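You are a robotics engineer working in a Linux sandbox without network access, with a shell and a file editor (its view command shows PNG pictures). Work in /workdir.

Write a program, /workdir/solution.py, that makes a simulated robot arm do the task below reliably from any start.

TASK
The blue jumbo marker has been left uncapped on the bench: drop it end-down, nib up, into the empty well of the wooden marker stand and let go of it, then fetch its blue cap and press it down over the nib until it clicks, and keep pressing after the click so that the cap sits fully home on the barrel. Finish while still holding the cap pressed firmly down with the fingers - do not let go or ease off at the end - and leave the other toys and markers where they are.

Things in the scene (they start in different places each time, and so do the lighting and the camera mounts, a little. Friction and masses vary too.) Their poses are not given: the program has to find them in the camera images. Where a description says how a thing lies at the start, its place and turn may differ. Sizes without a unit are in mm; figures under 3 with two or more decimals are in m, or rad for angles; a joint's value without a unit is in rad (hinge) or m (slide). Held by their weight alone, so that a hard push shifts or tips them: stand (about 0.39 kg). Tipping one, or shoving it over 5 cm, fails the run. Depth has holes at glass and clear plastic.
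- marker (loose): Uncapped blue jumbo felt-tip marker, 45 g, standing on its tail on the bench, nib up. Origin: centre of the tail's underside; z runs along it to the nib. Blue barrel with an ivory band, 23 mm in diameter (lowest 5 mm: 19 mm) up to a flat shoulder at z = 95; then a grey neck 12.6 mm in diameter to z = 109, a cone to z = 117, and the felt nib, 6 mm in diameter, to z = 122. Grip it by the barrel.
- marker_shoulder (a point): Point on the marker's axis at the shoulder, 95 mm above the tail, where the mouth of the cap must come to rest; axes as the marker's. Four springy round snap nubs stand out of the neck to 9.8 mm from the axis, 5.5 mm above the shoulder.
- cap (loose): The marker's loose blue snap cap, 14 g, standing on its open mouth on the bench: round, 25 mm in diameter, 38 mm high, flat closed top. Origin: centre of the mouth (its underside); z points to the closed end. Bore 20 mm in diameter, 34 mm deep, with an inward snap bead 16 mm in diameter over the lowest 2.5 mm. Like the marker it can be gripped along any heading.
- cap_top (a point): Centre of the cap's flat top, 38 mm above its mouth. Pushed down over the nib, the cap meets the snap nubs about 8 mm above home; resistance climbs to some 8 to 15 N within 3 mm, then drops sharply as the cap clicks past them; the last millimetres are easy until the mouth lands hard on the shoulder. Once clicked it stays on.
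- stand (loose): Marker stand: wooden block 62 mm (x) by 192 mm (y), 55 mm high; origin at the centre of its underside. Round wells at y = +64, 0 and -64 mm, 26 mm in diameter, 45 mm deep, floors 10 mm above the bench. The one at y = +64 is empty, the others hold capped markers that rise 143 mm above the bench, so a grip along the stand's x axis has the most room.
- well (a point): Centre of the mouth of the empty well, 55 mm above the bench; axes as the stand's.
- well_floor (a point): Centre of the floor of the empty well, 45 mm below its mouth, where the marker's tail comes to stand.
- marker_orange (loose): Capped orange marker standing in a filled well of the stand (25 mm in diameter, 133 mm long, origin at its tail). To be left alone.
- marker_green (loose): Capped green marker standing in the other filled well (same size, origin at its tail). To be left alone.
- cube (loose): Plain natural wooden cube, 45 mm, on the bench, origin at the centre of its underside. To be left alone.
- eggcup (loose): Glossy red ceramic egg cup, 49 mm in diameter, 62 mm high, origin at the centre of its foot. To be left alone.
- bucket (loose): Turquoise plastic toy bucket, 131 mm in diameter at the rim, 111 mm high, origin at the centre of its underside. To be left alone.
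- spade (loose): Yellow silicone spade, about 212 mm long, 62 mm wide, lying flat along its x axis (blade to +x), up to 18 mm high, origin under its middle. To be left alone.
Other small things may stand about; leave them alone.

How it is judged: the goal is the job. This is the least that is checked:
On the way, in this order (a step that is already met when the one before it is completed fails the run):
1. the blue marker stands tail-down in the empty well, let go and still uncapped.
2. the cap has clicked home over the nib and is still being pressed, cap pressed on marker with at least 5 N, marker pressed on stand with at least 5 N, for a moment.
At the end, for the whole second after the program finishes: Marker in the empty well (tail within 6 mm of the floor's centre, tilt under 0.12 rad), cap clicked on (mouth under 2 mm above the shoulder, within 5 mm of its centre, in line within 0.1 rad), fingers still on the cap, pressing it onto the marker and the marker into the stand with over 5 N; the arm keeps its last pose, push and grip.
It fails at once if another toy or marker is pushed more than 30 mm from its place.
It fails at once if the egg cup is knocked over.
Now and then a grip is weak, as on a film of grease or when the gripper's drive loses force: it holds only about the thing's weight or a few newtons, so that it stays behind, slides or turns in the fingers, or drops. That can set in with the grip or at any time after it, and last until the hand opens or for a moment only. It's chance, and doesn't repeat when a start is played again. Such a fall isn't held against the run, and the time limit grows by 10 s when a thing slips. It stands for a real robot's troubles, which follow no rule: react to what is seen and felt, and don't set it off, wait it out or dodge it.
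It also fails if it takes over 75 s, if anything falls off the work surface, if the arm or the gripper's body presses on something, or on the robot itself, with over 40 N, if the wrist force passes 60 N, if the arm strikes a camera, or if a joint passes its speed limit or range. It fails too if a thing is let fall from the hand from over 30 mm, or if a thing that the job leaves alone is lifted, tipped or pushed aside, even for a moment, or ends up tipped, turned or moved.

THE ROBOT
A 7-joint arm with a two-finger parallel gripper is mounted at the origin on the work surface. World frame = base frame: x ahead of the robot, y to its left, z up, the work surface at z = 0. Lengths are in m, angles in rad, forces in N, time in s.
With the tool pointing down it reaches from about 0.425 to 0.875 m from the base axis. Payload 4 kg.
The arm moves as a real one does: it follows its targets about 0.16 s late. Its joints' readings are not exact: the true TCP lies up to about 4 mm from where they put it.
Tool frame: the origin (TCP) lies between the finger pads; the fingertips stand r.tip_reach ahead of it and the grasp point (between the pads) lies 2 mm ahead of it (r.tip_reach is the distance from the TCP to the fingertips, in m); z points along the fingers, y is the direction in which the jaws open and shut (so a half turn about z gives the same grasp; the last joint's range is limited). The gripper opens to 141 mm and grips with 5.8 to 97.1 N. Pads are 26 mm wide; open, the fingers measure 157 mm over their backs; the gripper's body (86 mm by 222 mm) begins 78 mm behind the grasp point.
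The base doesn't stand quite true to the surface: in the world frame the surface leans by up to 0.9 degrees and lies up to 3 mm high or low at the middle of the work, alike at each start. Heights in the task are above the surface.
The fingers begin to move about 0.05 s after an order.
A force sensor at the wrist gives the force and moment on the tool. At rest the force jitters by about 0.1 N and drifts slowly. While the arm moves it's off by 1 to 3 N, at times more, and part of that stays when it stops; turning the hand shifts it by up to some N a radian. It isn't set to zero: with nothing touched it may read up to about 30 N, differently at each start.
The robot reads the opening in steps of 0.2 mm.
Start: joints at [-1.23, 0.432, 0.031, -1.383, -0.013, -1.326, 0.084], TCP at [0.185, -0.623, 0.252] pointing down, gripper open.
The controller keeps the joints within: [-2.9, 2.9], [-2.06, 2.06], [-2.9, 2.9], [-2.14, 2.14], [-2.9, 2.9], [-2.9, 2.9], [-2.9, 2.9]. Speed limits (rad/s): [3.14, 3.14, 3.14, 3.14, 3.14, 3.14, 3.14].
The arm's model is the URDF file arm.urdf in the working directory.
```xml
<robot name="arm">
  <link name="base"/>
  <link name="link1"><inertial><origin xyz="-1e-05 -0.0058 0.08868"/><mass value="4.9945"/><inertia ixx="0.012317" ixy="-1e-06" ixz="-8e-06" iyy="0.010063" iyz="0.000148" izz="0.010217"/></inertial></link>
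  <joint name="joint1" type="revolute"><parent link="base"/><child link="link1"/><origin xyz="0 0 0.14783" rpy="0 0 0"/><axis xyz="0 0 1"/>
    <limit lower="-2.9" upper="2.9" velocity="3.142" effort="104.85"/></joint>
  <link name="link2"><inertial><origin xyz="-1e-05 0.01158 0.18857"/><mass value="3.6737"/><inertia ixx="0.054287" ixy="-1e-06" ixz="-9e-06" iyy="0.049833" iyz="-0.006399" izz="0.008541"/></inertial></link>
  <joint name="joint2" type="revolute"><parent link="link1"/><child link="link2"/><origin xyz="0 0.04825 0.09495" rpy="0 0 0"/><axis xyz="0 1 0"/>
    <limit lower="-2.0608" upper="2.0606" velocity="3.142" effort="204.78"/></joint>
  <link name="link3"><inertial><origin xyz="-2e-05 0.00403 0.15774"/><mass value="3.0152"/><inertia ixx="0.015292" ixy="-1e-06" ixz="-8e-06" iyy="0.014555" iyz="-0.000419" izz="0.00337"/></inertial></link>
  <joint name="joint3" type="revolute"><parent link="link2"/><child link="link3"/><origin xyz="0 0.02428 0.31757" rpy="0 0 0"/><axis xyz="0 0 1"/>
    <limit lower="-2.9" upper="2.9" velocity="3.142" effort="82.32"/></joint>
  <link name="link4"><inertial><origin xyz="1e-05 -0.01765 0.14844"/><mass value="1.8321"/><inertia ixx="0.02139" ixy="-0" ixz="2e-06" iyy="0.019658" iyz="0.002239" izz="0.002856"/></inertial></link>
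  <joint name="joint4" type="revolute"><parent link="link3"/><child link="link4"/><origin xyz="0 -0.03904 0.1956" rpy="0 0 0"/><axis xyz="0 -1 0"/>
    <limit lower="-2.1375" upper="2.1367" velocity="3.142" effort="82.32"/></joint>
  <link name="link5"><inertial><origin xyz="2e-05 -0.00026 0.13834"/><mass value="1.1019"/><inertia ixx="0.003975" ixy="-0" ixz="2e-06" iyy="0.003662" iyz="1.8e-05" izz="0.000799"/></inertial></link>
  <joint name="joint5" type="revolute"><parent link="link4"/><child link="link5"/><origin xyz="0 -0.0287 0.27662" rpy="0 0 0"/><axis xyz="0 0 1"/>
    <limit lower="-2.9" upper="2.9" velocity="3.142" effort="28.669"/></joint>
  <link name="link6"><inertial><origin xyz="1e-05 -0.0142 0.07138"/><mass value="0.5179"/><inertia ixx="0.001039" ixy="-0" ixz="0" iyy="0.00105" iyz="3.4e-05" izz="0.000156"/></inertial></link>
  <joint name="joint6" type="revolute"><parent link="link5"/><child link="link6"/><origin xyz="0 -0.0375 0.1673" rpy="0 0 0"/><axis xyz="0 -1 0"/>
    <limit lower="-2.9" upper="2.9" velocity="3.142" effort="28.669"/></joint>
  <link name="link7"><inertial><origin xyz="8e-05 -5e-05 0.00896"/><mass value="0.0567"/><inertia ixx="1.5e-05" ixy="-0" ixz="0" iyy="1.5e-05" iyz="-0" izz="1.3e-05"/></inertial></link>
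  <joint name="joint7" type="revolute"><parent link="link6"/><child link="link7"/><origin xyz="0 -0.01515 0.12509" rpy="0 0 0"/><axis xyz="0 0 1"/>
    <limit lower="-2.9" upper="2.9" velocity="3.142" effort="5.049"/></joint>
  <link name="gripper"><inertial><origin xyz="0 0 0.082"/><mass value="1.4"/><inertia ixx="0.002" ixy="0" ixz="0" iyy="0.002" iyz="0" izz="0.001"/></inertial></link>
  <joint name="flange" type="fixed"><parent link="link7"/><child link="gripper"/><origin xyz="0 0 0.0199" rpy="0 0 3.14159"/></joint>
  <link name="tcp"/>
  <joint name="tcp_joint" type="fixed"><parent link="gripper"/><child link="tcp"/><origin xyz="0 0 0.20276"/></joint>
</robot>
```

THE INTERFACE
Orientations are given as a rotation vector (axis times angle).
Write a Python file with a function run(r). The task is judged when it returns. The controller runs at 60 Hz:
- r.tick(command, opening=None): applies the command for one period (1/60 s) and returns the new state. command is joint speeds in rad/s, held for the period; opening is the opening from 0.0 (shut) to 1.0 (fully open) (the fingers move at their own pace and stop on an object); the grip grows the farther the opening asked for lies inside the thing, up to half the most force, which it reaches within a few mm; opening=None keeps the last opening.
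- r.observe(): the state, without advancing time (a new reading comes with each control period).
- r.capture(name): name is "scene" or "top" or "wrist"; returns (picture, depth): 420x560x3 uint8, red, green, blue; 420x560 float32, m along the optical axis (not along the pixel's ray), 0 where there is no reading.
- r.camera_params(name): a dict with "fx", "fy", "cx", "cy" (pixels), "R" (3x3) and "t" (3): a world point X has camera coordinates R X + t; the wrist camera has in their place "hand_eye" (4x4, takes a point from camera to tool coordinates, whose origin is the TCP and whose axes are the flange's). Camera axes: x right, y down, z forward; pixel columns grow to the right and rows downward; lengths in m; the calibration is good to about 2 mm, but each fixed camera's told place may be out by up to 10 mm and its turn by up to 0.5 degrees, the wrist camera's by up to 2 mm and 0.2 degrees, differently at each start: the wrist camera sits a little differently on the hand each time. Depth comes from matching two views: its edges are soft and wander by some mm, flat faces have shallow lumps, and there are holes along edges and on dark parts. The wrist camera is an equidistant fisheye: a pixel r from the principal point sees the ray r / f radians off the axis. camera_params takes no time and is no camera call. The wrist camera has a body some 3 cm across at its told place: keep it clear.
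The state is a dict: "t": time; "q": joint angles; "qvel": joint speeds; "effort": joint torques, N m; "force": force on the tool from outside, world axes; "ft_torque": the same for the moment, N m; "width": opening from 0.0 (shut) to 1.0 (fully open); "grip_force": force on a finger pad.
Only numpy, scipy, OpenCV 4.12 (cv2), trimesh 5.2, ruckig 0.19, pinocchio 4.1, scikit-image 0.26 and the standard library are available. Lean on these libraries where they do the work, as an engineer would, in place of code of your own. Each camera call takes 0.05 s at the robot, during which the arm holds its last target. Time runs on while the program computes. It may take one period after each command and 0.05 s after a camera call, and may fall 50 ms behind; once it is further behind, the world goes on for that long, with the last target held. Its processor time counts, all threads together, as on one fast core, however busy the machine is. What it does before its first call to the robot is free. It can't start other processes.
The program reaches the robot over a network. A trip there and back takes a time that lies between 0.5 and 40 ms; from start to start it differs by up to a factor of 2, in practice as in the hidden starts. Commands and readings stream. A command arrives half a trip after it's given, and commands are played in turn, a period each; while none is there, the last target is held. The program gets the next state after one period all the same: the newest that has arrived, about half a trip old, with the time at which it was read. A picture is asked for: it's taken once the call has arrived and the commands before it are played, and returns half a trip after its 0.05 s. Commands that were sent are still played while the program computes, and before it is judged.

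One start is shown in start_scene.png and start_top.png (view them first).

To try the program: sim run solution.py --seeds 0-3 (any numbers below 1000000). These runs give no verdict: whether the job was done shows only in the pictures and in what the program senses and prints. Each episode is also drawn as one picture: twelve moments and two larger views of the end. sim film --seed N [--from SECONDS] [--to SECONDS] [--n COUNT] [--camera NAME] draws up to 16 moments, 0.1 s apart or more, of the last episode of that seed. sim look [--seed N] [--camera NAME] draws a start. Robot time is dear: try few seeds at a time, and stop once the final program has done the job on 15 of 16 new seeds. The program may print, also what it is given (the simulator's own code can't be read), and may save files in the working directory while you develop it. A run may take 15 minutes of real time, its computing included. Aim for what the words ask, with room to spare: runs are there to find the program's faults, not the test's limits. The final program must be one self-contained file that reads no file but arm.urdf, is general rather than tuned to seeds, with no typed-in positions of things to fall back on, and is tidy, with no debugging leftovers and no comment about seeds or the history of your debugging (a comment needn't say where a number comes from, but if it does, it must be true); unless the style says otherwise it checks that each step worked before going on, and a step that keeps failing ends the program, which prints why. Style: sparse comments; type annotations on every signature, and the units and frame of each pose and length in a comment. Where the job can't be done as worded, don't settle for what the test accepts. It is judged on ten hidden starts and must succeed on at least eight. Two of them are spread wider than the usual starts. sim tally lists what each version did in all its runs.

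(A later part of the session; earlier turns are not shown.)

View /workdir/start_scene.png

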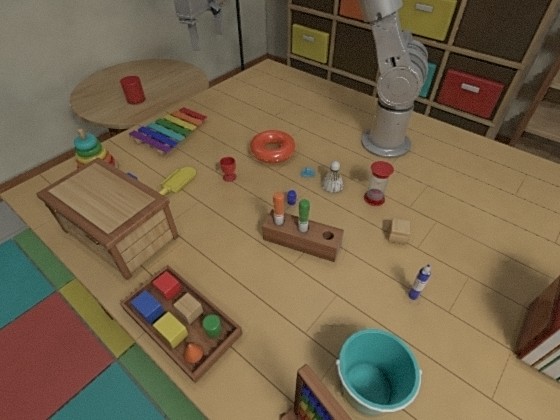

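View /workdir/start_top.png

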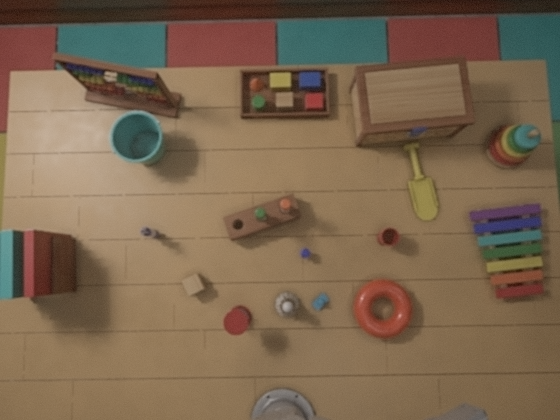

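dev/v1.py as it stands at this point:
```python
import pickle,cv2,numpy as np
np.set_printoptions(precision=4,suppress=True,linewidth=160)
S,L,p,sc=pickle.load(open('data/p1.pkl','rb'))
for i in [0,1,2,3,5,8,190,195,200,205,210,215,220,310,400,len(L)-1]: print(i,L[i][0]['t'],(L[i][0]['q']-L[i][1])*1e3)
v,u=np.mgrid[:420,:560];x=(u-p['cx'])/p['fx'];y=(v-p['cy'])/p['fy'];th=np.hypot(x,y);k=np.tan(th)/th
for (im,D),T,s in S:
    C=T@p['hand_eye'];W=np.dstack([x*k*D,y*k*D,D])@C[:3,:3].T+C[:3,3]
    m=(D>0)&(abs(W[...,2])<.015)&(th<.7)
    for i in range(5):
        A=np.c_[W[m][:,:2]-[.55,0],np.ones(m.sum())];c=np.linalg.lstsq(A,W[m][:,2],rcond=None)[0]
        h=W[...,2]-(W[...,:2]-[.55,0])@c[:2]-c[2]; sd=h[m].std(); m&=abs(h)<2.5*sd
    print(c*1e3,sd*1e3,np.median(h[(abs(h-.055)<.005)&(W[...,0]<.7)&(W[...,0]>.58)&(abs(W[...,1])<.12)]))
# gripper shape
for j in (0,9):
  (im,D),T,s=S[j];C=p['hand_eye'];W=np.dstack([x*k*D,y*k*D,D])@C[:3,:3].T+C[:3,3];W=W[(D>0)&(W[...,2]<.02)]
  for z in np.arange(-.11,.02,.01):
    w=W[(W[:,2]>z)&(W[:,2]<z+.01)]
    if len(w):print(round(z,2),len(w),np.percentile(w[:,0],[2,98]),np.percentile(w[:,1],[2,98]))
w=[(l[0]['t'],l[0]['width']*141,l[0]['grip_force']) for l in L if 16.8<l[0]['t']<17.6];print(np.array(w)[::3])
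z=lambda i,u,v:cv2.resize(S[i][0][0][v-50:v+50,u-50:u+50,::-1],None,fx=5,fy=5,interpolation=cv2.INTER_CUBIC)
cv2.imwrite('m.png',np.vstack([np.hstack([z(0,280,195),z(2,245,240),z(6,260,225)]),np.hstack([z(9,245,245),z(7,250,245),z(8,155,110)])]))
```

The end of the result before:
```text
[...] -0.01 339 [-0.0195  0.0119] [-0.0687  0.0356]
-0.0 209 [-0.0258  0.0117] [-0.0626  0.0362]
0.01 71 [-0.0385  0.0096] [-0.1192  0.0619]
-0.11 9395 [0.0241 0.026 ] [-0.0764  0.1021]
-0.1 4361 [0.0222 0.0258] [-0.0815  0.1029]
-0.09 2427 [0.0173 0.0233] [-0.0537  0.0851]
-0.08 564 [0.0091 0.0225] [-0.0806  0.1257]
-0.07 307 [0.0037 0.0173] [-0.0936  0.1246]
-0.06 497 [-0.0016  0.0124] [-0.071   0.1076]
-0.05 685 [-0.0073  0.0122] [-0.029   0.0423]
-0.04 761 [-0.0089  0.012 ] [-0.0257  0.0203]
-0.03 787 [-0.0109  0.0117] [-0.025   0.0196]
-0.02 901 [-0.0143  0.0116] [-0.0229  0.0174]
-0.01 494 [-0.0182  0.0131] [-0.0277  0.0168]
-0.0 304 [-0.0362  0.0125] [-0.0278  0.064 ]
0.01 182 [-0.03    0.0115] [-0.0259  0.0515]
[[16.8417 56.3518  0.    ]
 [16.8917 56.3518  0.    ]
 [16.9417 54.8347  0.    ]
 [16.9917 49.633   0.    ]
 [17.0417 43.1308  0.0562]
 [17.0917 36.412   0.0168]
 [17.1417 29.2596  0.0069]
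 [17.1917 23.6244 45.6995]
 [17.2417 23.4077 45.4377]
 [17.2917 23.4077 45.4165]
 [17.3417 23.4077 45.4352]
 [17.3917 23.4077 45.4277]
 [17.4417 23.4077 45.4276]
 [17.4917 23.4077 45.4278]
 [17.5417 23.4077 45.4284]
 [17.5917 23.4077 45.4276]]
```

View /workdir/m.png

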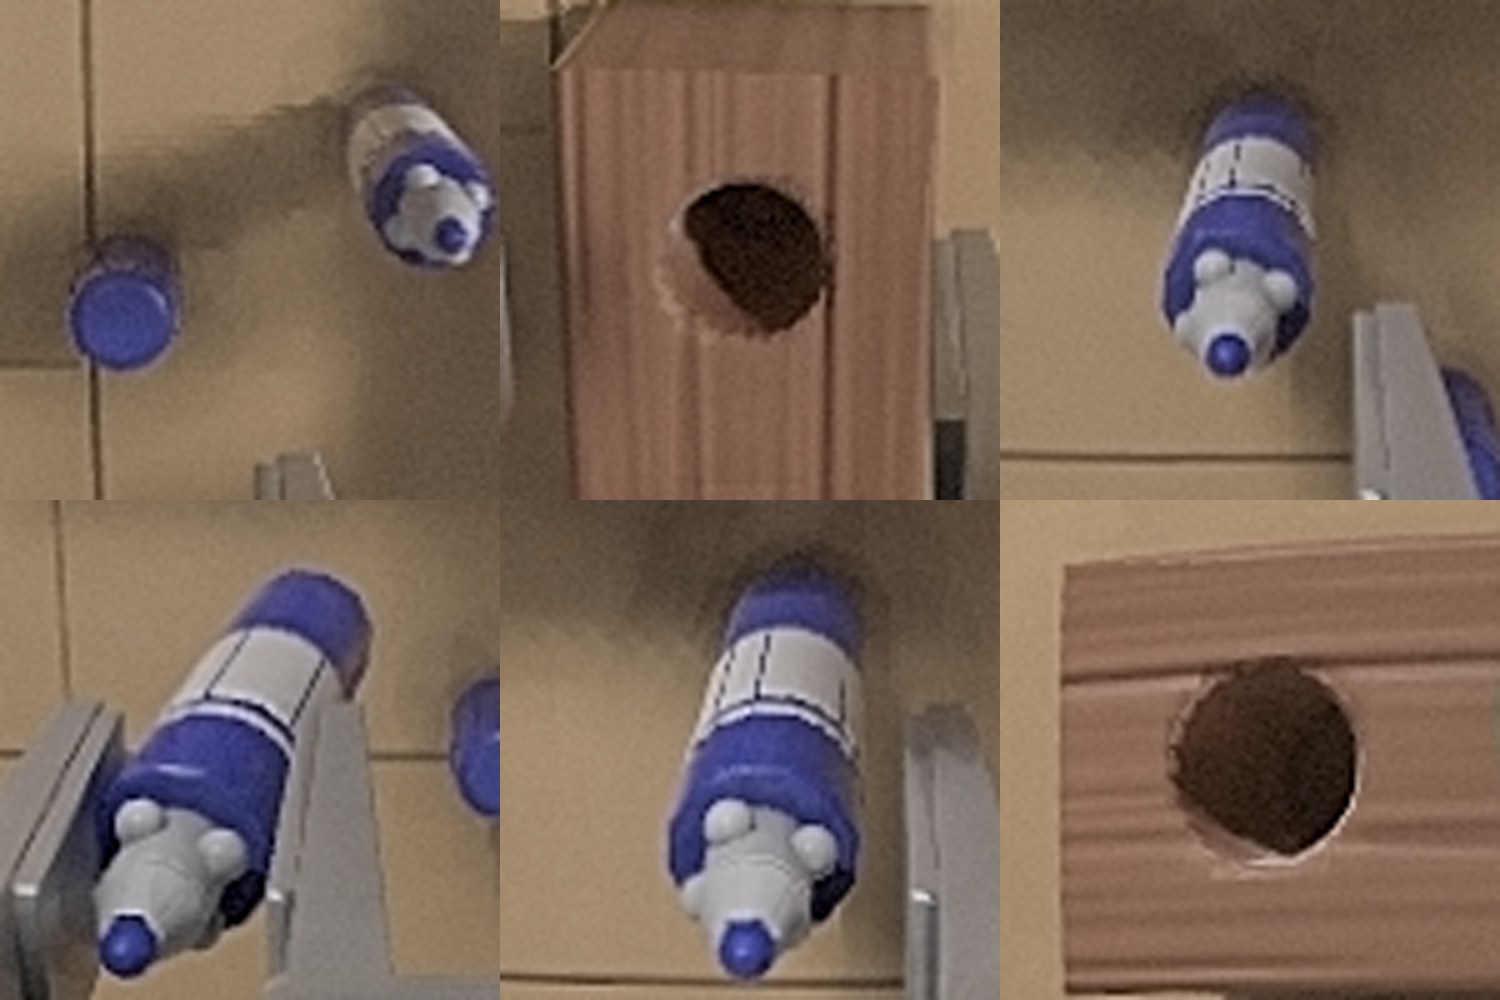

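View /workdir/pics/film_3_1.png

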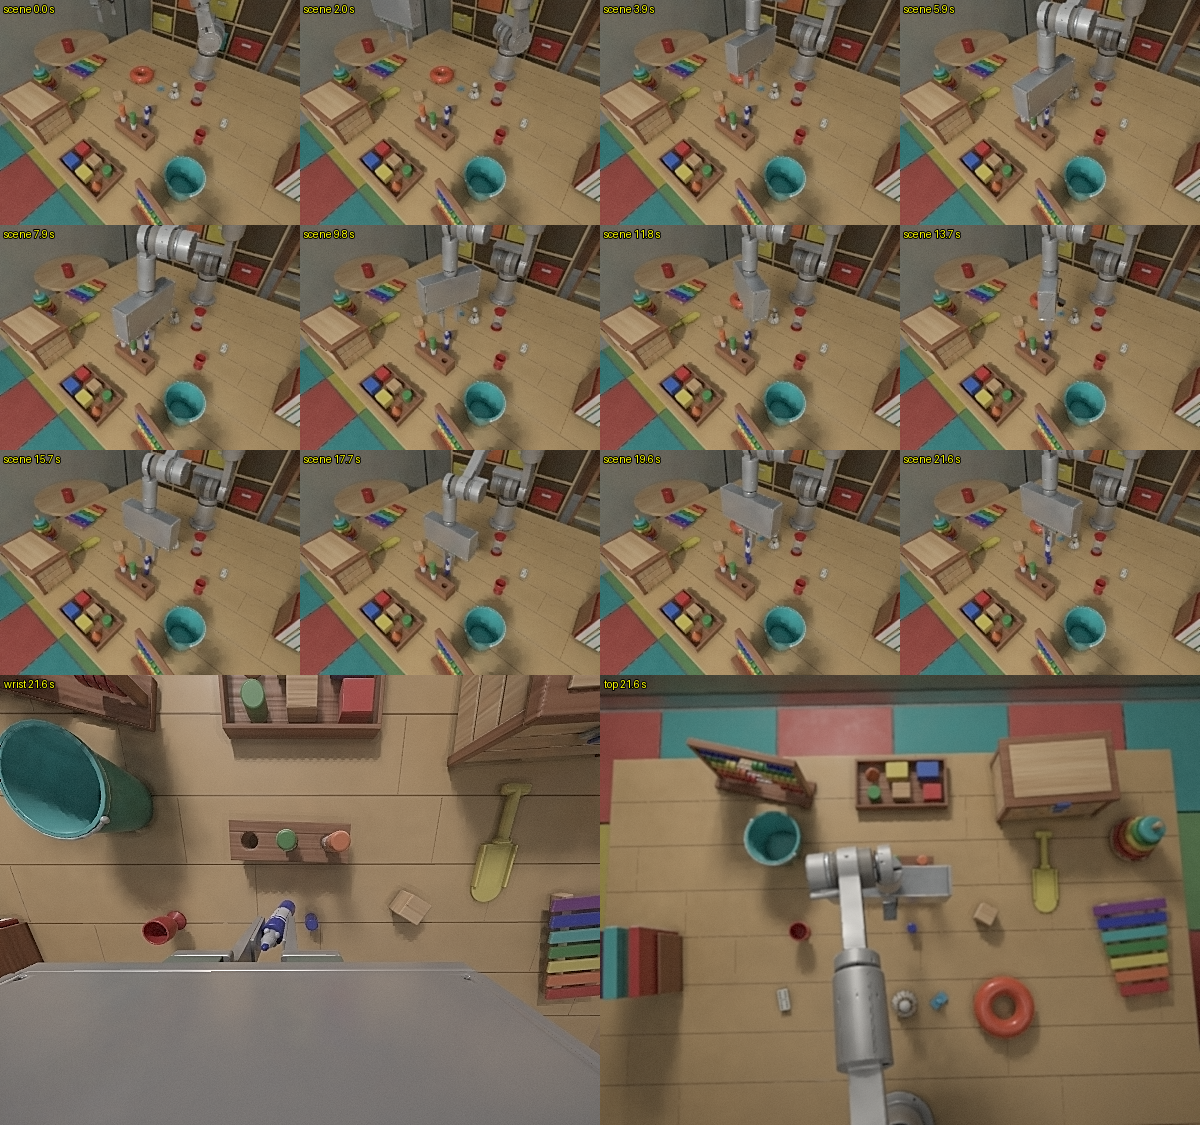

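```bash
cd /workdir; cat > dev/part1.py <<'E'
"""Stand the blue marker in the empty well, then press its cap home and hold it there.

Units are m, rad, s and N unless a comment says otherwise. Poses are 4x4 matrices. Poses and points
are in the bench frame unless a comment says otherwise: the base frame, levelled so that the bench
is z = 0. A thing's own frame has its origin at the tail or mouth and z along its axis.
"""
from __future__ import annotations

from typing import Any, Callable, Iterable, NamedTuple

import cv2
import numpy as np
import pinocchio as pin
from scipy import ndimage
from scipy.interpolate import CubicSpline
from scipy.spatial import cKDTree

Array = np.ndarray
Edges = tuple[Array, Array]  # points (bench frame, m); unit image normals towards the higher value

BACKGROUND, BLUE, PALE, UNKNOWN = range(4)
UP = np.array([0.0, 0.0, 1.0])


class Shape(NamedTuple):
    name: str
    radius: float  # m
    length: float  # m
    grip_z: float  # m, own frame: where the TCP goes when the thing stands
    lying_grip_z: float  # m, own frame: the same when it lies
    rings: Array  # stacked cylinders, own frame: z from (m), z to (m), radius (m), colour


MARKER = Shape("marker", 0.0115, 0.122, 0.078, 0.076, np.array([
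    [0.0000, 0.0050, 0.0095, BLUE],
    [0.0050, 0.0300, 0.0115, BLUE],
    [0.0300, 0.0620, 0.0115, PALE],
    [0.0620, 0.0720, 0.0115, UNKNOWN],
    [0.0720, 0.0945, 0.0115, BLUE],
    [0.0945, 0.0970, 0.0063, PALE],
    [0.0970, 0.1040, 0.0098, UNKNOWN],
    [0.1040, 0.1110, 0.0063, PALE],
    [0.1110, 0.1170, 0.0036, PALE],
    [0.1170, 0.1210, 0.0030, BLUE],
]))
CAP = Shape("cap", 0.0125, 0.038, 0.026, 0.021, np.array([[0.0, 0.0375, 0.0125, BLUE]]))
SHOULDER_Z = 0.095  # m, marker frame

# m, stand frame
STAND_WIDTH, STAND_LENGTH, STAND_HEIGHT = 0.062, 0.192, 0.055
WELL_Y, WELL_RADIUS, WELL_FLOOR = 0.064, 0.013, 0.010


class StepFailed(Exception):
    """A step did not work; it may be tried again."""


# ---------------------------------------------------------------- geometry

def pose_of(position: Iterable[float], rotation: Array | None = None) -> Array:
    pose = np.eye(4)
    pose[:3, 3] = list(position)
    if rotation is not None:
        pose[:3, :3] = rotation
    return pose


def shifted(pose: Array, offset: Array) -> Array:
    return pose_of(offset) @ pose


def transform(pose: Array, points: Array) -> Array:
    return points @ pose[:3, :3].T + pose[:3, 3]


def to_local(pose: Array, points: Array) -> Array:
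    return (points - pose[:3, 3]) @ pose[:3, :3]


def on_axis(pose: Array, z: float) -> Array:
    return pose[:3, 3] + z * pose[:3, 2]


def unit(vectors: Array) -> Array:
    return vectors / np.maximum(np.linalg.norm(vectors, axis=-1, keepdims=True), 1e-12)


def about_z(angle: float) -> Array:
    return pin.exp3(angle * UP)


def swing(source: Array, target: Array) -> Array:
    """Rotation vector of the shortest turn from one unit vector to another."""
    cross = np.cross(source, target)
    sine = np.linalg.norm(cross)
    axis = cross / sine if sine > 1e-9 else unit(np.cross(source, [0.6, 0.8, 0.0]))
    return axis * np.arctan2(sine, source @ target)


def lean(pose: Array) -> float:
    return float(np.arccos(np.clip(pose[2, 2], -1.0, 1.0)))


def axis_distance(shape: Shape, pose: Array, points: Array) -> Array:
    local = to_local(pose, points)
    local[..., 2] -= np.clip(local[..., 2], 0.0, shape.length)
    return np.linalg.norm(local, axis=-1)


def thinned(points: Array, cell: float = 0.006) -> Array:
    keys = np.round(points / cell).astype(np.int64) @ [1 << 40, 1 << 20, 1]
    return points[np.unique(keys, return_index=True)[1]]


def levelling(points: Array, pivot: Array, radius: float) -> Array:
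    """Rigid motion that brings the bench within radius of pivot (x, y) to z = 0."""
    points = points - [pivot[0], pivot[1], 0.0]
    points = points[(np.abs(points[:, 2]) < 0.03) & (np.hypot(*points[:, :2].T) < radius)]
    if len(points) < 300:
        return np.eye(4)
    basis = np.c_[points[:, :2], np.ones(len(points))]
    error = points[:, 2] - np.median(points[:, 2])
    for _ in range(5):
        keep = np.abs(error) <= 3.5 * np.median(np.abs(error))
        plane = np.linalg.lstsq(basis[keep], points[keep, 2], rcond=None)[0]
        error = points[:, 2] - basis @ plane
    rotation = pin.exp3(swing(unit(np.array([-plane[0], -plane[1], 1.0])), UP))
    return pose_of([pivot[0], pivot[1], 0.0], rotation) @ pose_of([-pivot[0], -pivot[1], -plane[2]])


# ---------------------------------------------------------------- vision

class Lens:
    def __init__(self, params: dict[str, Any], size: tuple[int, int] = (420, 560)) -> None:
        self.fisheye = "hand_eye" in params
        self.focal = np.array([params["fx"], params["fy"]])  # pixels
        self.centre = np.array([params["cx"], params["cy"]])  # pixels
        self.pixels = np.dstack(np.mgrid[:size[0], :size[1]][::-1]).astype(float)
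        rays = self.rays(self.pixels)
        self.per_depth = (rays / rays[..., 2:]).astype(np.float32)

    def rays(self, pixels: Array) -> Array:
        """Unit directions, camera frame."""
        flat = (pixels - self.centre) / self.focal
        radius = np.linalg.norm(flat, axis=-1, keepdims=True)
        angle = radius if self.fisheye else np.arctan(radius)
        return np.concatenate([unit(flat) * np.sin(angle), np.cos(angle)], axis=-1)

    def project(self, points: Array) -> Array:
        """Pixels of points in the camera frame."""
        angle = np.arctan2(np.linalg.norm(points[..., :2], axis=-1, keepdims=True), points[..., 2:])
        radius = angle if self.fisheye else np.tan(angle)
        return unit(points[..., :2]) * radius * self.focal + self.centre


class View:
    """A picture and its depth, placed in the bench frame."""

    def __init__(self, lens: Lens, shot: tuple[Array, Array], camera: Array) -> None:
        self.lens, self.camera, self.depth = lens, camera, shot[1]
        self.tool = np.eye(4)
        self.hand_boxes = np.zeros((0, 2, 3))  # m, tool frame: corners of what blocks the view
        red, green, blue = cv2.split(cv2.GaussianBlur(shot[0].astype(np.float32), (0, 0), 0.7))
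        self.blueness = blue - red
        self.brightness = (red + green + blue) / 3
        self.redness = 400 * (red - green) / (red + green + 10)
        self.is_blue = (blue > 1.25 * np.maximum(red, green) + 4) & (green - red < 0.4 * (blue - red))

    def points(self, where: Any = np.s_[::3, ::3]) -> Array:
        depth = self.depth[where]
        seen = depth > 0
        return transform(self.camera, self.lens.per_depth[where][seen] * depth[seen][:, None])

    def project(self, points: Array) -> Array:
        return self.lens.project(to_local(self.camera, points))

    def rays(self, pixels: Array) -> Array:
        return self.lens.rays(pixels) @ self.camera[:3, :3].T

    def normals(self, points: Array, tangents: Array) -> Array:
        """Image normals of edges: for a face seen from its front, to the right of the tangent."""
        along = unit(self.project(points + 1e-4 * tangents) - self.project(points))
        return np.c_[-along[:, 1], along[:, 0]]

    def hand_range(self, rays: Array) -> Array:
        """Distance along each ray to the hand, inf where it is missed."""
        local = rays @ self.tool[:3, :3] + 1e-12
        cuts = (self.hand_boxes - to_local(self.tool, self.camera[:3, 3])) / local[:, None, None, :]
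        enter, leave = cuts.min(axis=2).max(axis=2), cuts.max(axis=2).min(axis=2)
        return np.where((enter < leave) & (leave > 0), enter, np.inf).min(axis=1, initial=np.inf)


def sample(image: Array, pixels: Array) -> Array:
    return ndimage.map_coordinates(image, [pixels[..., 1], pixels[..., 0]], order=1, mode="nearest")


def cast(view: View, shape: Shape, pose: Array, rays: Array, hand_range: Array) -> tuple[Array, Array]:
    """Colour class and distance that each ray would meet with the shape at pose."""
    eye, local = to_local(pose, view.camera[:3, 3]), rays @ pose[:3, :3] + 1e-12
    low, high, radius, colour = shape.rings.T[:, :, None]
    a, b = (local[:, :2] ** 2).sum(axis=1), local[:, :2] @ eye[:2]
    root = np.sqrt(np.maximum(b * b - a * (eye[:2] @ eye[:2] - radius ** 2), 0.0))
    ends = (low - eye[2]) / local[:, 2], (high - eye[2]) / local[:, 2]
    enter = np.maximum((-b - root) / a, np.minimum(*ends))
    enter[enter >= np.minimum((-b + root) / a, np.maximum(*ends))] = np.inf
    distance = enter.min(axis=0)
    labels = np.where(np.isfinite(distance), colour[enter.argmin(axis=0), 0], BACKGROUND)
    return np.where(hand_range < distance, UNKNOWN, labels), distance


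def circle(count: int) -> Array:
    angles = np.linspace(0, 2 * np.pi, count, endpoint=False)
    return np.c_[np.cos(angles), np.sin(angles), np.zeros(count)]


def blue_edges(view: View, shape: Shape, pose: Array) -> Edges:
    """The visible borders of a shape's blue parts."""
    eye = to_local(pose, view.camera[:3, 3])
    points, tangents = [], []
    for low, high, radius, _ in shape.rings[shape.rings[:, 3] == BLUE]:
        rim = circle(48 if radius > 0.005 else 24)
        points += [radius * rim + low * UP, radius * rim + high * UP]
        tangents += [np.cross(UP, rim)] * 2
        graze = np.arccos(min(1.0, radius / max(np.hypot(eye[0], eye[1]), 1e-9)))
        heights = np.arange(low + 0.001, high, 0.003)[:, None] * UP
        for angle in np.arctan2(eye[1], eye[0]) + np.array([-graze, graze]):
            points.append(heights + radius * about_z(angle)[:, 0])
            tangents.append(np.tile(UP, (len(heights), 1)))
    points = transform(pose, np.vstack(points))
    normals = view.normals(points, np.vstack(tangents) @ pose[:3, :3].T)
    sides = []
    for step in (0.2, -0.2, 1.5, -1.5):  # pixels
        rays = view.rays(view.project(points) + step * normals)
        labels = cast(view, shape, pose, rays, view.hand_range(rays))[0]
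        sides.append(np.sign(step) * np.select([labels == BLUE, labels == UNKNOWN], [1, 0], -1))
    polarity = np.mean(sides, axis=0)
    clean = np.abs(polarity) == 1
    return points[clean], (normals * polarity[:, None])[clean]


def edge_offsets(image: Array, pixels: Array, normals: Array, span: float) -> tuple[Array, Array]:
    """Offset (pixels) and slope (per pixel) of the steepest rise within span of each pixel."""
    steps = np.arange(-span - 1.0, span + 1.01, 0.25)
    profile = sample(image, pixels[:, None] + steps[:, None] * normals[:, None])
    slope = 4 * ndimage.gaussian_filter1d(profile, 2.0, axis=1, order=1, mode="nearest")[:, 4:-4]
    best = slope.argmax(axis=1)
    inside = (best > 0) & (best < slope.shape[1] - 1)
    return steps[4:-4][best], slope.max(axis=1) * inside


def align(view: View, features: list[tuple[Array, Callable[[Array], Edges]]], start: Array,
          freedom: Iterable[float], pivot_z: float = 0.0,
          spans: tuple[float, ...] = (6, 3, 2)) -> tuple[Array, float]:
    """Fit a pose to image edges; also returns the share of the expected edges that was found.

    freedom is the spread allowed about start in its own axes (3 in m, 3 in rad), with the turns
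    about the point pivot_z up its axis. spans are the search widths of the rounds, in pixels.
    """
    scale = np.array(list(freedom))
    before, after = start @ pose_of(pivot_z * UP), pose_of(-pivot_z * UP)

    def moved(motion: Array) -> Array:
        return before @ pose_of(motion[:3] * scale[:3], pin.exp3(motion[3:] * scale[3:])) @ after

    motion, support = np.zeros(6), 0.0
    for span in spans:
        pose, matches = moved(motion), []
        for image, edges in features:
            points, normals = edges(pose)
            pixels = view.project(points)
            offsets, slopes = edge_offsets(image, pixels, normals, span)
            matches.append((to_local(pose, points), normals, pixels + offsets[:, None] * normals, slopes))
        local, normals, found, slopes = map(np.concatenate, zip(*matches))
        if len(local) < 10:
            return start, 0.0
        trust = np.clip((slopes - 3) / 15, 0, 1) ** 2
        for _ in range(4):
            trials = motion + np.vstack([np.zeros(6), 1e-3 * np.eye(6)])
            errors = np.array([((view.project(transform(moved(trial), local)) - found) * normals).sum(axis=1)
                               for trial in trials])
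            jacobian = (errors[1:] - errors[0]) / 1e-3
            weighted = jacobian * trust / (1 + (errors[0] / (0.35 * span)) ** 2)
            motion -= np.linalg.solve(weighted @ jacobian.T + np.eye(6), weighted @ errors[0] + motion)
        support = float(np.mean((np.abs(errors[0]) < 1.2) & (slopes > 4)))
    return moved(motion), support


def fit_shape(view: View, shape: Shape, start: Array, freedom: Iterable[float],
              pivot_z: float = 0.0) -> tuple[Array, float]:
    return align(view, [(view.blueness, lambda pose: blue_edges(view, shape, pose))], start, freedom, pivot_z)


def fit_well(view: View, start: Array, spans: tuple[float, ...], use=(0,1)) -> tuple[Array, float]:
    """Pose of the well's mouth (axes as the stand's) from its rim and the outline of the stand's top."""
    def placed(points: Array, tangents: Array) -> Callable[[Array], Edges]:
        def edges(pose: Array) -> Edges:
            world = transform(pose, points)
            free = np.isinf(view.hand_range(unit(world - view.camera[:3, 3])))
            return world[free], view.normals(world, tangents @ pose[:3, :3].T)[free]
        return edges

    side, end = STAND_WIDTH / 2, STAND_LENGTH / 2 - WELL_Y
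    corners = np.array([[-side, -end, 0], [-side, end, 0], [side, end, 0], [side, -end, 0]])
    outline = np.vstack([np.linspace(a, b, 22)[1:-1] for a, b in zip(corners, corners[1:])])
    along = np.repeat(unit(np.diff(corners, axis=0)), 20, axis=0)
    rim = circle(72)
    features = [(view.brightness, placed(WELL_RADIUS * rim, np.cross(UP, rim))),
                (view.redness, placed(outline, along))]
    return align(view, [features[i] for i in use], start, [0.01, 0.01, 0, 0, 0, 0.05], spans=spans)


def sight_boxes(width: float, tip: float) -> Array:
    """Fingers, their carriers and the housing as the wrist camera sees them (m, tool frame)."""
    half = width / 2
    right = np.array([[[-0.014, half, -0.060], [0.014, half + 0.013, tip]],
                      [[-0.014, half, -0.100], [0.014, half + 0.060, -0.055]],
                      [[-0.027, 0.000, -0.170], [0.027, 0.111, -0.097]]])
    return np.vstack([right, right * [1, -1, 1]])
E
cat > dev/v2.py <<'E'
import sys;sys.path.insert(0,'dev')
from part1 import *
import pickle,time
np.set_printoptions(precision=2,suppress=True,linewidth=160)
S,L,p,sc=pickle.load(open('data/p1.pkl','rb'))
lens=Lens(p);V=[]
he=p['hand_eye'].copy()
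def mk(i,he):
    sh,T,s=S[i];v=View(lens,sh,T@he);l=levelling(v.points(),T[:2,3],.25);v.camera=l@v.camera;v.tool=l@T;v.hand_boxes=sight_boxes(s['width']*.141,.014);v.rgb=sh[0];return v
for i in range(8):
    v=mk(i,he);w=S[i][2]['width']*.141;o=[]
    for sg in (-1,1):
        P=transform(v.tool,np.c_[np.linspace(-.008,.008,12),np.full(12,sg*w/2),np.full(12,.014)])
        a,b=edge_offsets(v.blueness,v.project(P),np.tile([sg,0.],(12,1)),7);o+=[np.median(a)*sg,a.std(),np.median(b)]
    print('finger',np.array(o))
V=[mk(i,he) for i in range(10)]
def draw(v,E,z=5):
    px=v.project(E[0]);c=px.mean(0).astype(int);im=cv2.resize(cv2.getRectSubPix(v.rgb[...,::-1].copy(),(101,101),tuple(map(float,c))),None,fx=z,fy=z,interpolation=cv2.INTER_CUBIC)
    for q in px: cv2.circle(im,tuple(np.round((q-c+50.5)*z-.5).astype(int)),1,(0,255,255),-1)
    return im
ims=[]
for i in (0,3,4,5,6,7):
    v=V[i];P=v.points(v.is_blue);P=P[(np.hypot(*(P[:,:2]-[.532,.011]).T)<.03)&(P[:,2]>.06)]
    t=time.time();T,s=fit_shape(v,MARKER,pose_of([*P.mean(0)[:2],0]),[.01,.01,0,0,0,0]);T,s=fit_shape(v,MARKER,T,[.01,.01,0,0,0,0]);t=time.time()-t
    T2,s2=fit_shape(v,MARKER,T,[.0007,.0007,.01,.2,.2,0],.078)
    print('marker',i,T[:3,3]*1e3,s,T2[:3,3]*1e3,T2[:2,2]*1e3,s2,t)
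    if i in(6,7):
        ims.append(draw(v,blue_edges(v,MARKER,T)))
        e=unit((v.camera[:3,3]-T[:3,3])*[1,1,0]);zs=np.arange(.02,.08,.001)
        print(np.c_[zs*1e3,np.median([sample(v.rgb[...,0].astype(float),v.project(T[:3,3]+.0115*about_z(a)@e+zs[:,None]*UP)) for a in np.linspace(-.6,.6,11)],axis=0)].astype(int).tolist())
T0=T
for i in (8,9):
    v=V[i];T=v.tool@np.linalg.inv(V[7].tool)@T0;T=T@pose_of([0,0,0],pin.exp3(np.array([-.1,0,0])))
    T,s=fit_shape(v,MARKER,T,[.0007,.003,.01,.2,.2,0],.078);H=np.linalg.inv(v.tool)@T;print('held',on_axis(H,.083)*1e3,H[:3,2]*1e3,s)
ims.append(draw(v,blue_edges(v,MARKER,T)))
for i in (0,5,9):
    v=V[i];P=v.points(v.is_blue);P=P[(np.hypot(*(P[:,:2]-[.472,-.03]).T)<.03)&(P[:,2]<.06)]
    T,s=fit_shape(v,CAP,pose_of([*P.mean(0)[:2],0]),[.01,.01,0,0,0,0]);print('cap',i,T[:3,3]*1e3,s);ims.append(draw(v,blue_edges(v,CAP,T)))
for i,v in enumerate(V):
    T,s=fit_well(v,pose_of([.628,.07,.055]),(10,6,3,2))
    print('well',i,T[:2,3]*1e3,round(s,2),*[(fit_well(v,T,(3,2),u)[0]-T)[:2,3]*1e3 for u in([0],[1])])
cv2.imwrite('m.png',np.vstack([np.hstack(ims[:3]),np.hstack(ims[3:6])]))
E
python dev/v2.py
```

View /workdir/m.png

```text
finger [-4.    0.16  6.01 -4.    0.32  3.69]
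finger [-3.75  0.3   1.58 -3.62  0.16  5.37]
finger [-3.25  5.16  2.21 -3.75  0.14  4.03]
finger [ 7.    4.22  0.   -4.25  0.63  1.83]
finger [-4.25  0.34  4.37 -4.38  0.28  4.68]
finger [-3.75  0.26  1.3  -4.25  0.12  5.37]
finger [-4.5   0.64  3.32 -4.25  0.25  3.9 ]
finger [-4.25  0.4   3.74 -4.5   0.16  4.18]
marker 0 [534.9   -5.57   0.  ] 0.6091954022988506 [533.18  -8.25   1.57] [19.39 32.52] 0.5617977528089888 0.02859640121459961
marker 3 [534.07  -5.44   0.  ] 0.6947368421052632 [533.35  -5.49  -1.81] [ 8.39 -1.48] 0.6907216494845361 0.027727603912353516
marker 4 [534.02  -0.44   0.  ] 0.7528089887640449 [533.81  -0.34  -0.83] [ 0.82 -0.69] 0.7555555555555555 0.02741837501525879
marker 5 [542.24 -12.79   0.  ] 0.12359550561797752 [542.8  -11.74  -0.3 ] [ -7.53 -13.5 ] 0.13953488372093023 0.027808189392089844
marker 6 [533.93  -0.26   0.  ] 0.6702127659574468 [533.18   0.11  -0.93] [ 6.27 -3.7 ] 0.6907216494845361 0.027924776077270508
[[20, 68], [21, 67], [22, 66], [23, 65], [24, 65], [25, 65], [26, 65], [27, 65], [28, 63], [29, 61], [30, 60], [31, 60], [32, 62], [33, 69], [34, 78], [35, 87], [36, 105], [37, 120], [38, 135], [39, 150], [40, 153], [41, 153], [42, 153], [43, 152], [44, 150], [45, 149], [46, 147], [47, 147], [48, 147], [49, 146], [50, 146], [51, 146], [52, 146], [53, 147], [54, 150], [55, 150], [56, 149], [57, 148], [58, 145], [59, 143], [60, 143], [61, 145], [62, 148], [63, 150], [64, 153], [65, 155], [66, 152], [67, 141], [68, 131], [69, 116], [70, 119], [71, 128], [72, 135], [73, 146], [74, 133], [75, 106], [76, 80], [77, 62], [78, 59], [79, 62]]
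marker 7 [534.2   -0.14   0.  ] 0.6019417475728155 [531.37   0.27  -2.96] [29.19 -3.82] 0.638095238095238 0.029776334762573242
[[20, 68], [21, 68], [22, 67], [23, 67], [24, 66], [25, 65], [26, 64], [27, 63], [28, 63], [29, 63], [30, 63], [31, 62], [32, 60], [33, 61], [34, 60], [35, 66], [36, 81], [37, 101], [38, 127], [39, 150], [40, 157], [41, 164], [42, 163], [43, 162], [44, 160], [45, 158], [46, 156], [47, 157], [48, 158], [49, 158], [50, 157], [51, 157], [52, 158], [53, 159], [54, 159], [55, 160], [56, 159], [57, 158], [58, 158], [59, 158], [60, 159], [61, 160], [62, 161], [63, 161], [64, 163], [65, 172], [66, 179], [67, 167], [68, 142], [69, 93], [70, 91], [71, 106], [72, 155], [73, 171], [74, 168], [75, 114], [76, 75], [77, 49], [78, 55], [79, 59]]
held [-0.29 -3.3   1.41] [  54.42  -78.61 -995.42] 0.5616438356164384
held [-0.46 -2.86  4.1 ] [  19.79 -107.88 -993.97] 0.5185185185185185
cap 0 [473.35 -39.81   0.  ] 0.5375
cap 5 [479.28 -39.6    0.  ] 0.5063291139240507
cap 9 [476.05 -37.39   0.  ] 0.5625
well 0 [625.39  60.67] 0.7 [-0.02  0.  ] [-0.97 -0.56]
well 1 [627.13  60.79] 0.38 [-0.68 -0.21] [-3.37 -0.08]
well 2 [626.1   61.04] 0.64 [0.1  0.01] [-0.78  0.09]
well 3 [625.63  60.96] 0.67 [-0.02  0.  ] [-1.14 -0.47]
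well 4 [627.01  64.77] 0.67 [0.06 0.01] [-1.11 -0.24]
well 5 [632.48  64.03] 0.5 [0.05 0.05] [-2.49  0.37]
well 6 [626.96  64.84] 0.6 [ 0.08 -0.01] [-0.78 -0.05]
well 7 [626.8   64.96] 0.61 [-0.07  0.04] [-0.49 -0.09]
well 8 [626.85  64.95] 0.63 [-0.09 -0.01] [-0.41 -0.08]
well 9 [626.92  64.68] 0.7 [0.04 0.01] [-1.31 -0.32]
```

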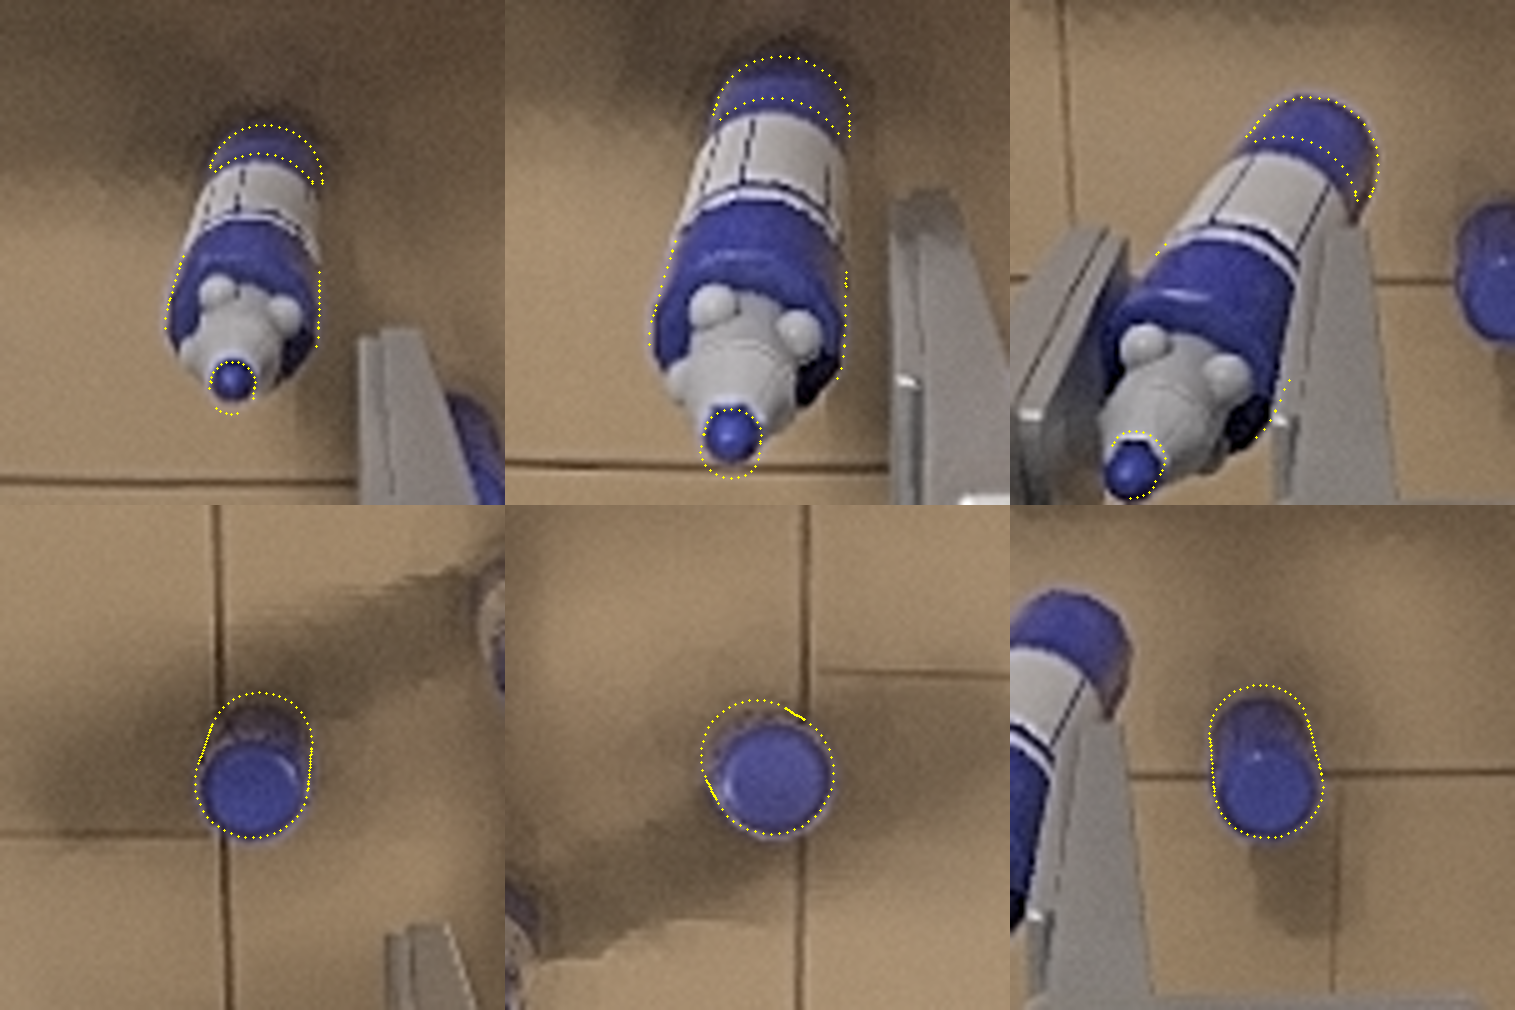

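```bash
cd /workdir; python - <<'E'
s=open('dev/part1.py').read()
a=s.index('    [0.0050, 0.0300');b=s.index(']))\nCAP')
s=s[:a]+'''    [0.0050, 0.0360, 0.0115, BLUE],
    [0.0360, 0.0740, 0.0115, PALE],
    [0.0740, 0.0945, 0.0115, BLUE],
    [0.0945, 0.0970, 0.0063, PALE],
    [0.0970, 0.1040, 0.0098, UNKNOWN],
    [0.1040, 0.1110, 0.0063, PALE],
    [0.1110, 0.1172, 0.0036, PALE],
    [0.1172, 0.1180, 0.0029, BLUE],
    [0.1180, 0.1215, 0.0012, BLUE],
'''+s[b:]
open('dev/part1.py','w').write(s)
s=open('dev/v2.py').read()
s=s.replace("he=p['hand_eye'].copy()","he=p['hand_eye'].copy();he[1,3]+=.0027").replace("        print(np.c_","        0 and print(np.c_").replace("pose_of([*P.mean(0)[:2],0]),[.01,.01,0,0,0,0]);T,s","pose_of([*P[P[:,2]>.085].mean(0)[:2],0]),[.01,.01,0,0,0,0]);T,s").replace('[.532,.011]','[.535,-.002]').replace('.628,.07,','.628,.064,')
s+='''
ims=[]
for i in (0,1,2,4,5,7):
    v=V[i];T,s=fit_well(v,pose_of([.628,.064,.055]),(10,6,3,2));g=np.dstack([*np.mgrid[-250:250,-250:250]*.00018,np.zeros((500,500))]);px=v.project(transform(T,g)).astype(np.float32)
    im=cv2.remap(v.rgb[...,::-1].copy(),px,None,cv2.INTER_CUBIC)
    for q in circle(24):cv2.circle(im,tuple((250+q[:2]*72.2).round().astype(int)),1,(0,255,255))
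    for k in range(80,430,20):
        for q in((k,78),(k,422),(428,k)):cv2.circle(im,q,1,(0,255,255))
    ims.append(im)
m=cv2.imread('m.png');cv2.imwrite('m.png',np.vstack([m[:500,:1500],np.hstack(ims[:3]),np.hstack(ims[3:6])]))
'''
open('dev/v2.py','w').write(s)
E
python dev/v2.py | grep -v finger
```

View /workdir/m.png

```text
marker 0 [537.72  -5.63   0.  ] 0.5873015873015873 [539.41 -10.86   9.28] [-20.55  65.95] 0.648854961832061 0.034009456634521484
marker 3 [536.8  -5.3   0. ] 0.8062015503875969 [536.29  -5.75  -0.9 ] [5.4  2.55] 0.8015873015873016 0.033551931381225586
marker 4 [534.22  -3.13   0.  ] 0.8536585365853658 [533.38  -3.26  -1.45] [6.91 1.97] 0.8760330578512396 0.03450727462768555
marker 5 [541.2   -9.97   0.  ] 0.12 [540.78 -10.41  -2.76] [5.44 5.66] 0.14285714285714285 0.031934499740600586
marker 6 [534.21  -2.98   0.  ] 0.873015873015873 [533.18  -2.83  -1.19] [ 7.92 -0.83] 0.8983050847457628 0.03159618377685547
marker 7 [534.55  -2.84   0.  ] 0.7364341085271318 [533.05  -2.92  -1.03] [9.78 1.99] 0.8712121212121212 0.03352618217468262
held [-0.3  -0.08  0.55] [  23.75 -104.71 -994.22] 0.8791208791208791
held [-0.51 -0.14  1.74] [  12.44 -109.01 -993.96] 0.8645833333333334
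cap 0 [476.05 -39.83   0.  ] 0.5375
cap 5 [476.58 -39.59   0.  ] 0.5063291139240507
cap 9 [476.04 -40.09   0.  ] 0.5625
well 0 [628.07  60.62] 0.7 [0.02 0.01] [-0.91 -0.48]
well 1 [628.8   60.53] 0.46 [-0.28 -0.07] [-2.34 -0.63]
well 2 [628.81  61.02] 0.61 [0.09 0.02] [-0.89  0.08]
well 3 [628.34  60.94] 0.67 [-0.03  0.  ] [-1.15 -0.46]
well 4 [626.96  62.06] 0.67 [0.06 0.02] [-1.11 -0.23]
well 5 [626.96  62.89] 0.67 [0. 0.] [-0.31  1.02]
well 6 [626.94  62.15] 0.61 [ 0.1  -0.01] [-0.82 -0.06]
well 7 [626.79  62.26] 0.62 [-0.08  0.04] [-0.51 -0.09]
well 8 [626.85  62.24] 0.63 [-0.12  0.01] [-0.41 -0.07]
well 9 [626.9  62. ] 0.71 [ 0.06 -0.01] [-1.28 -0.3 ]
```

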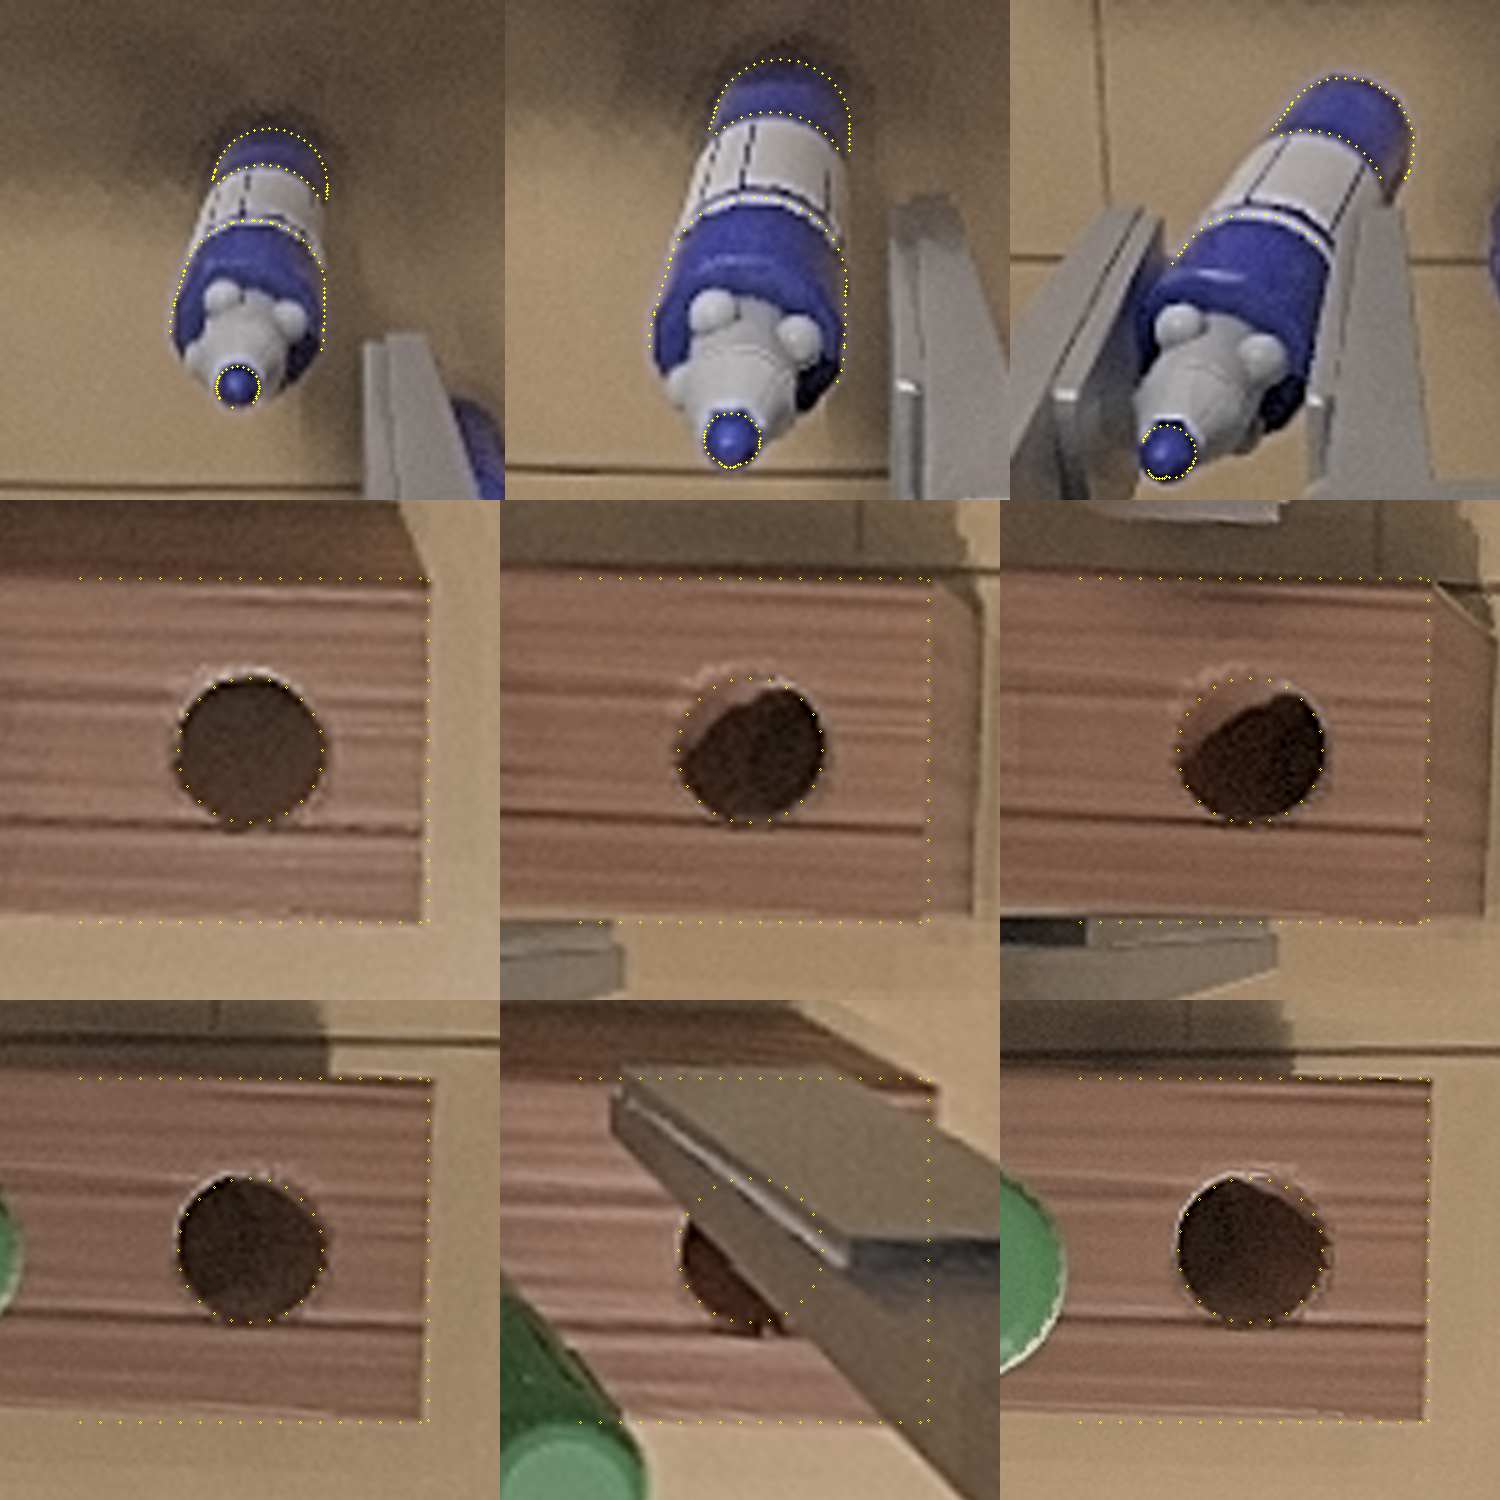

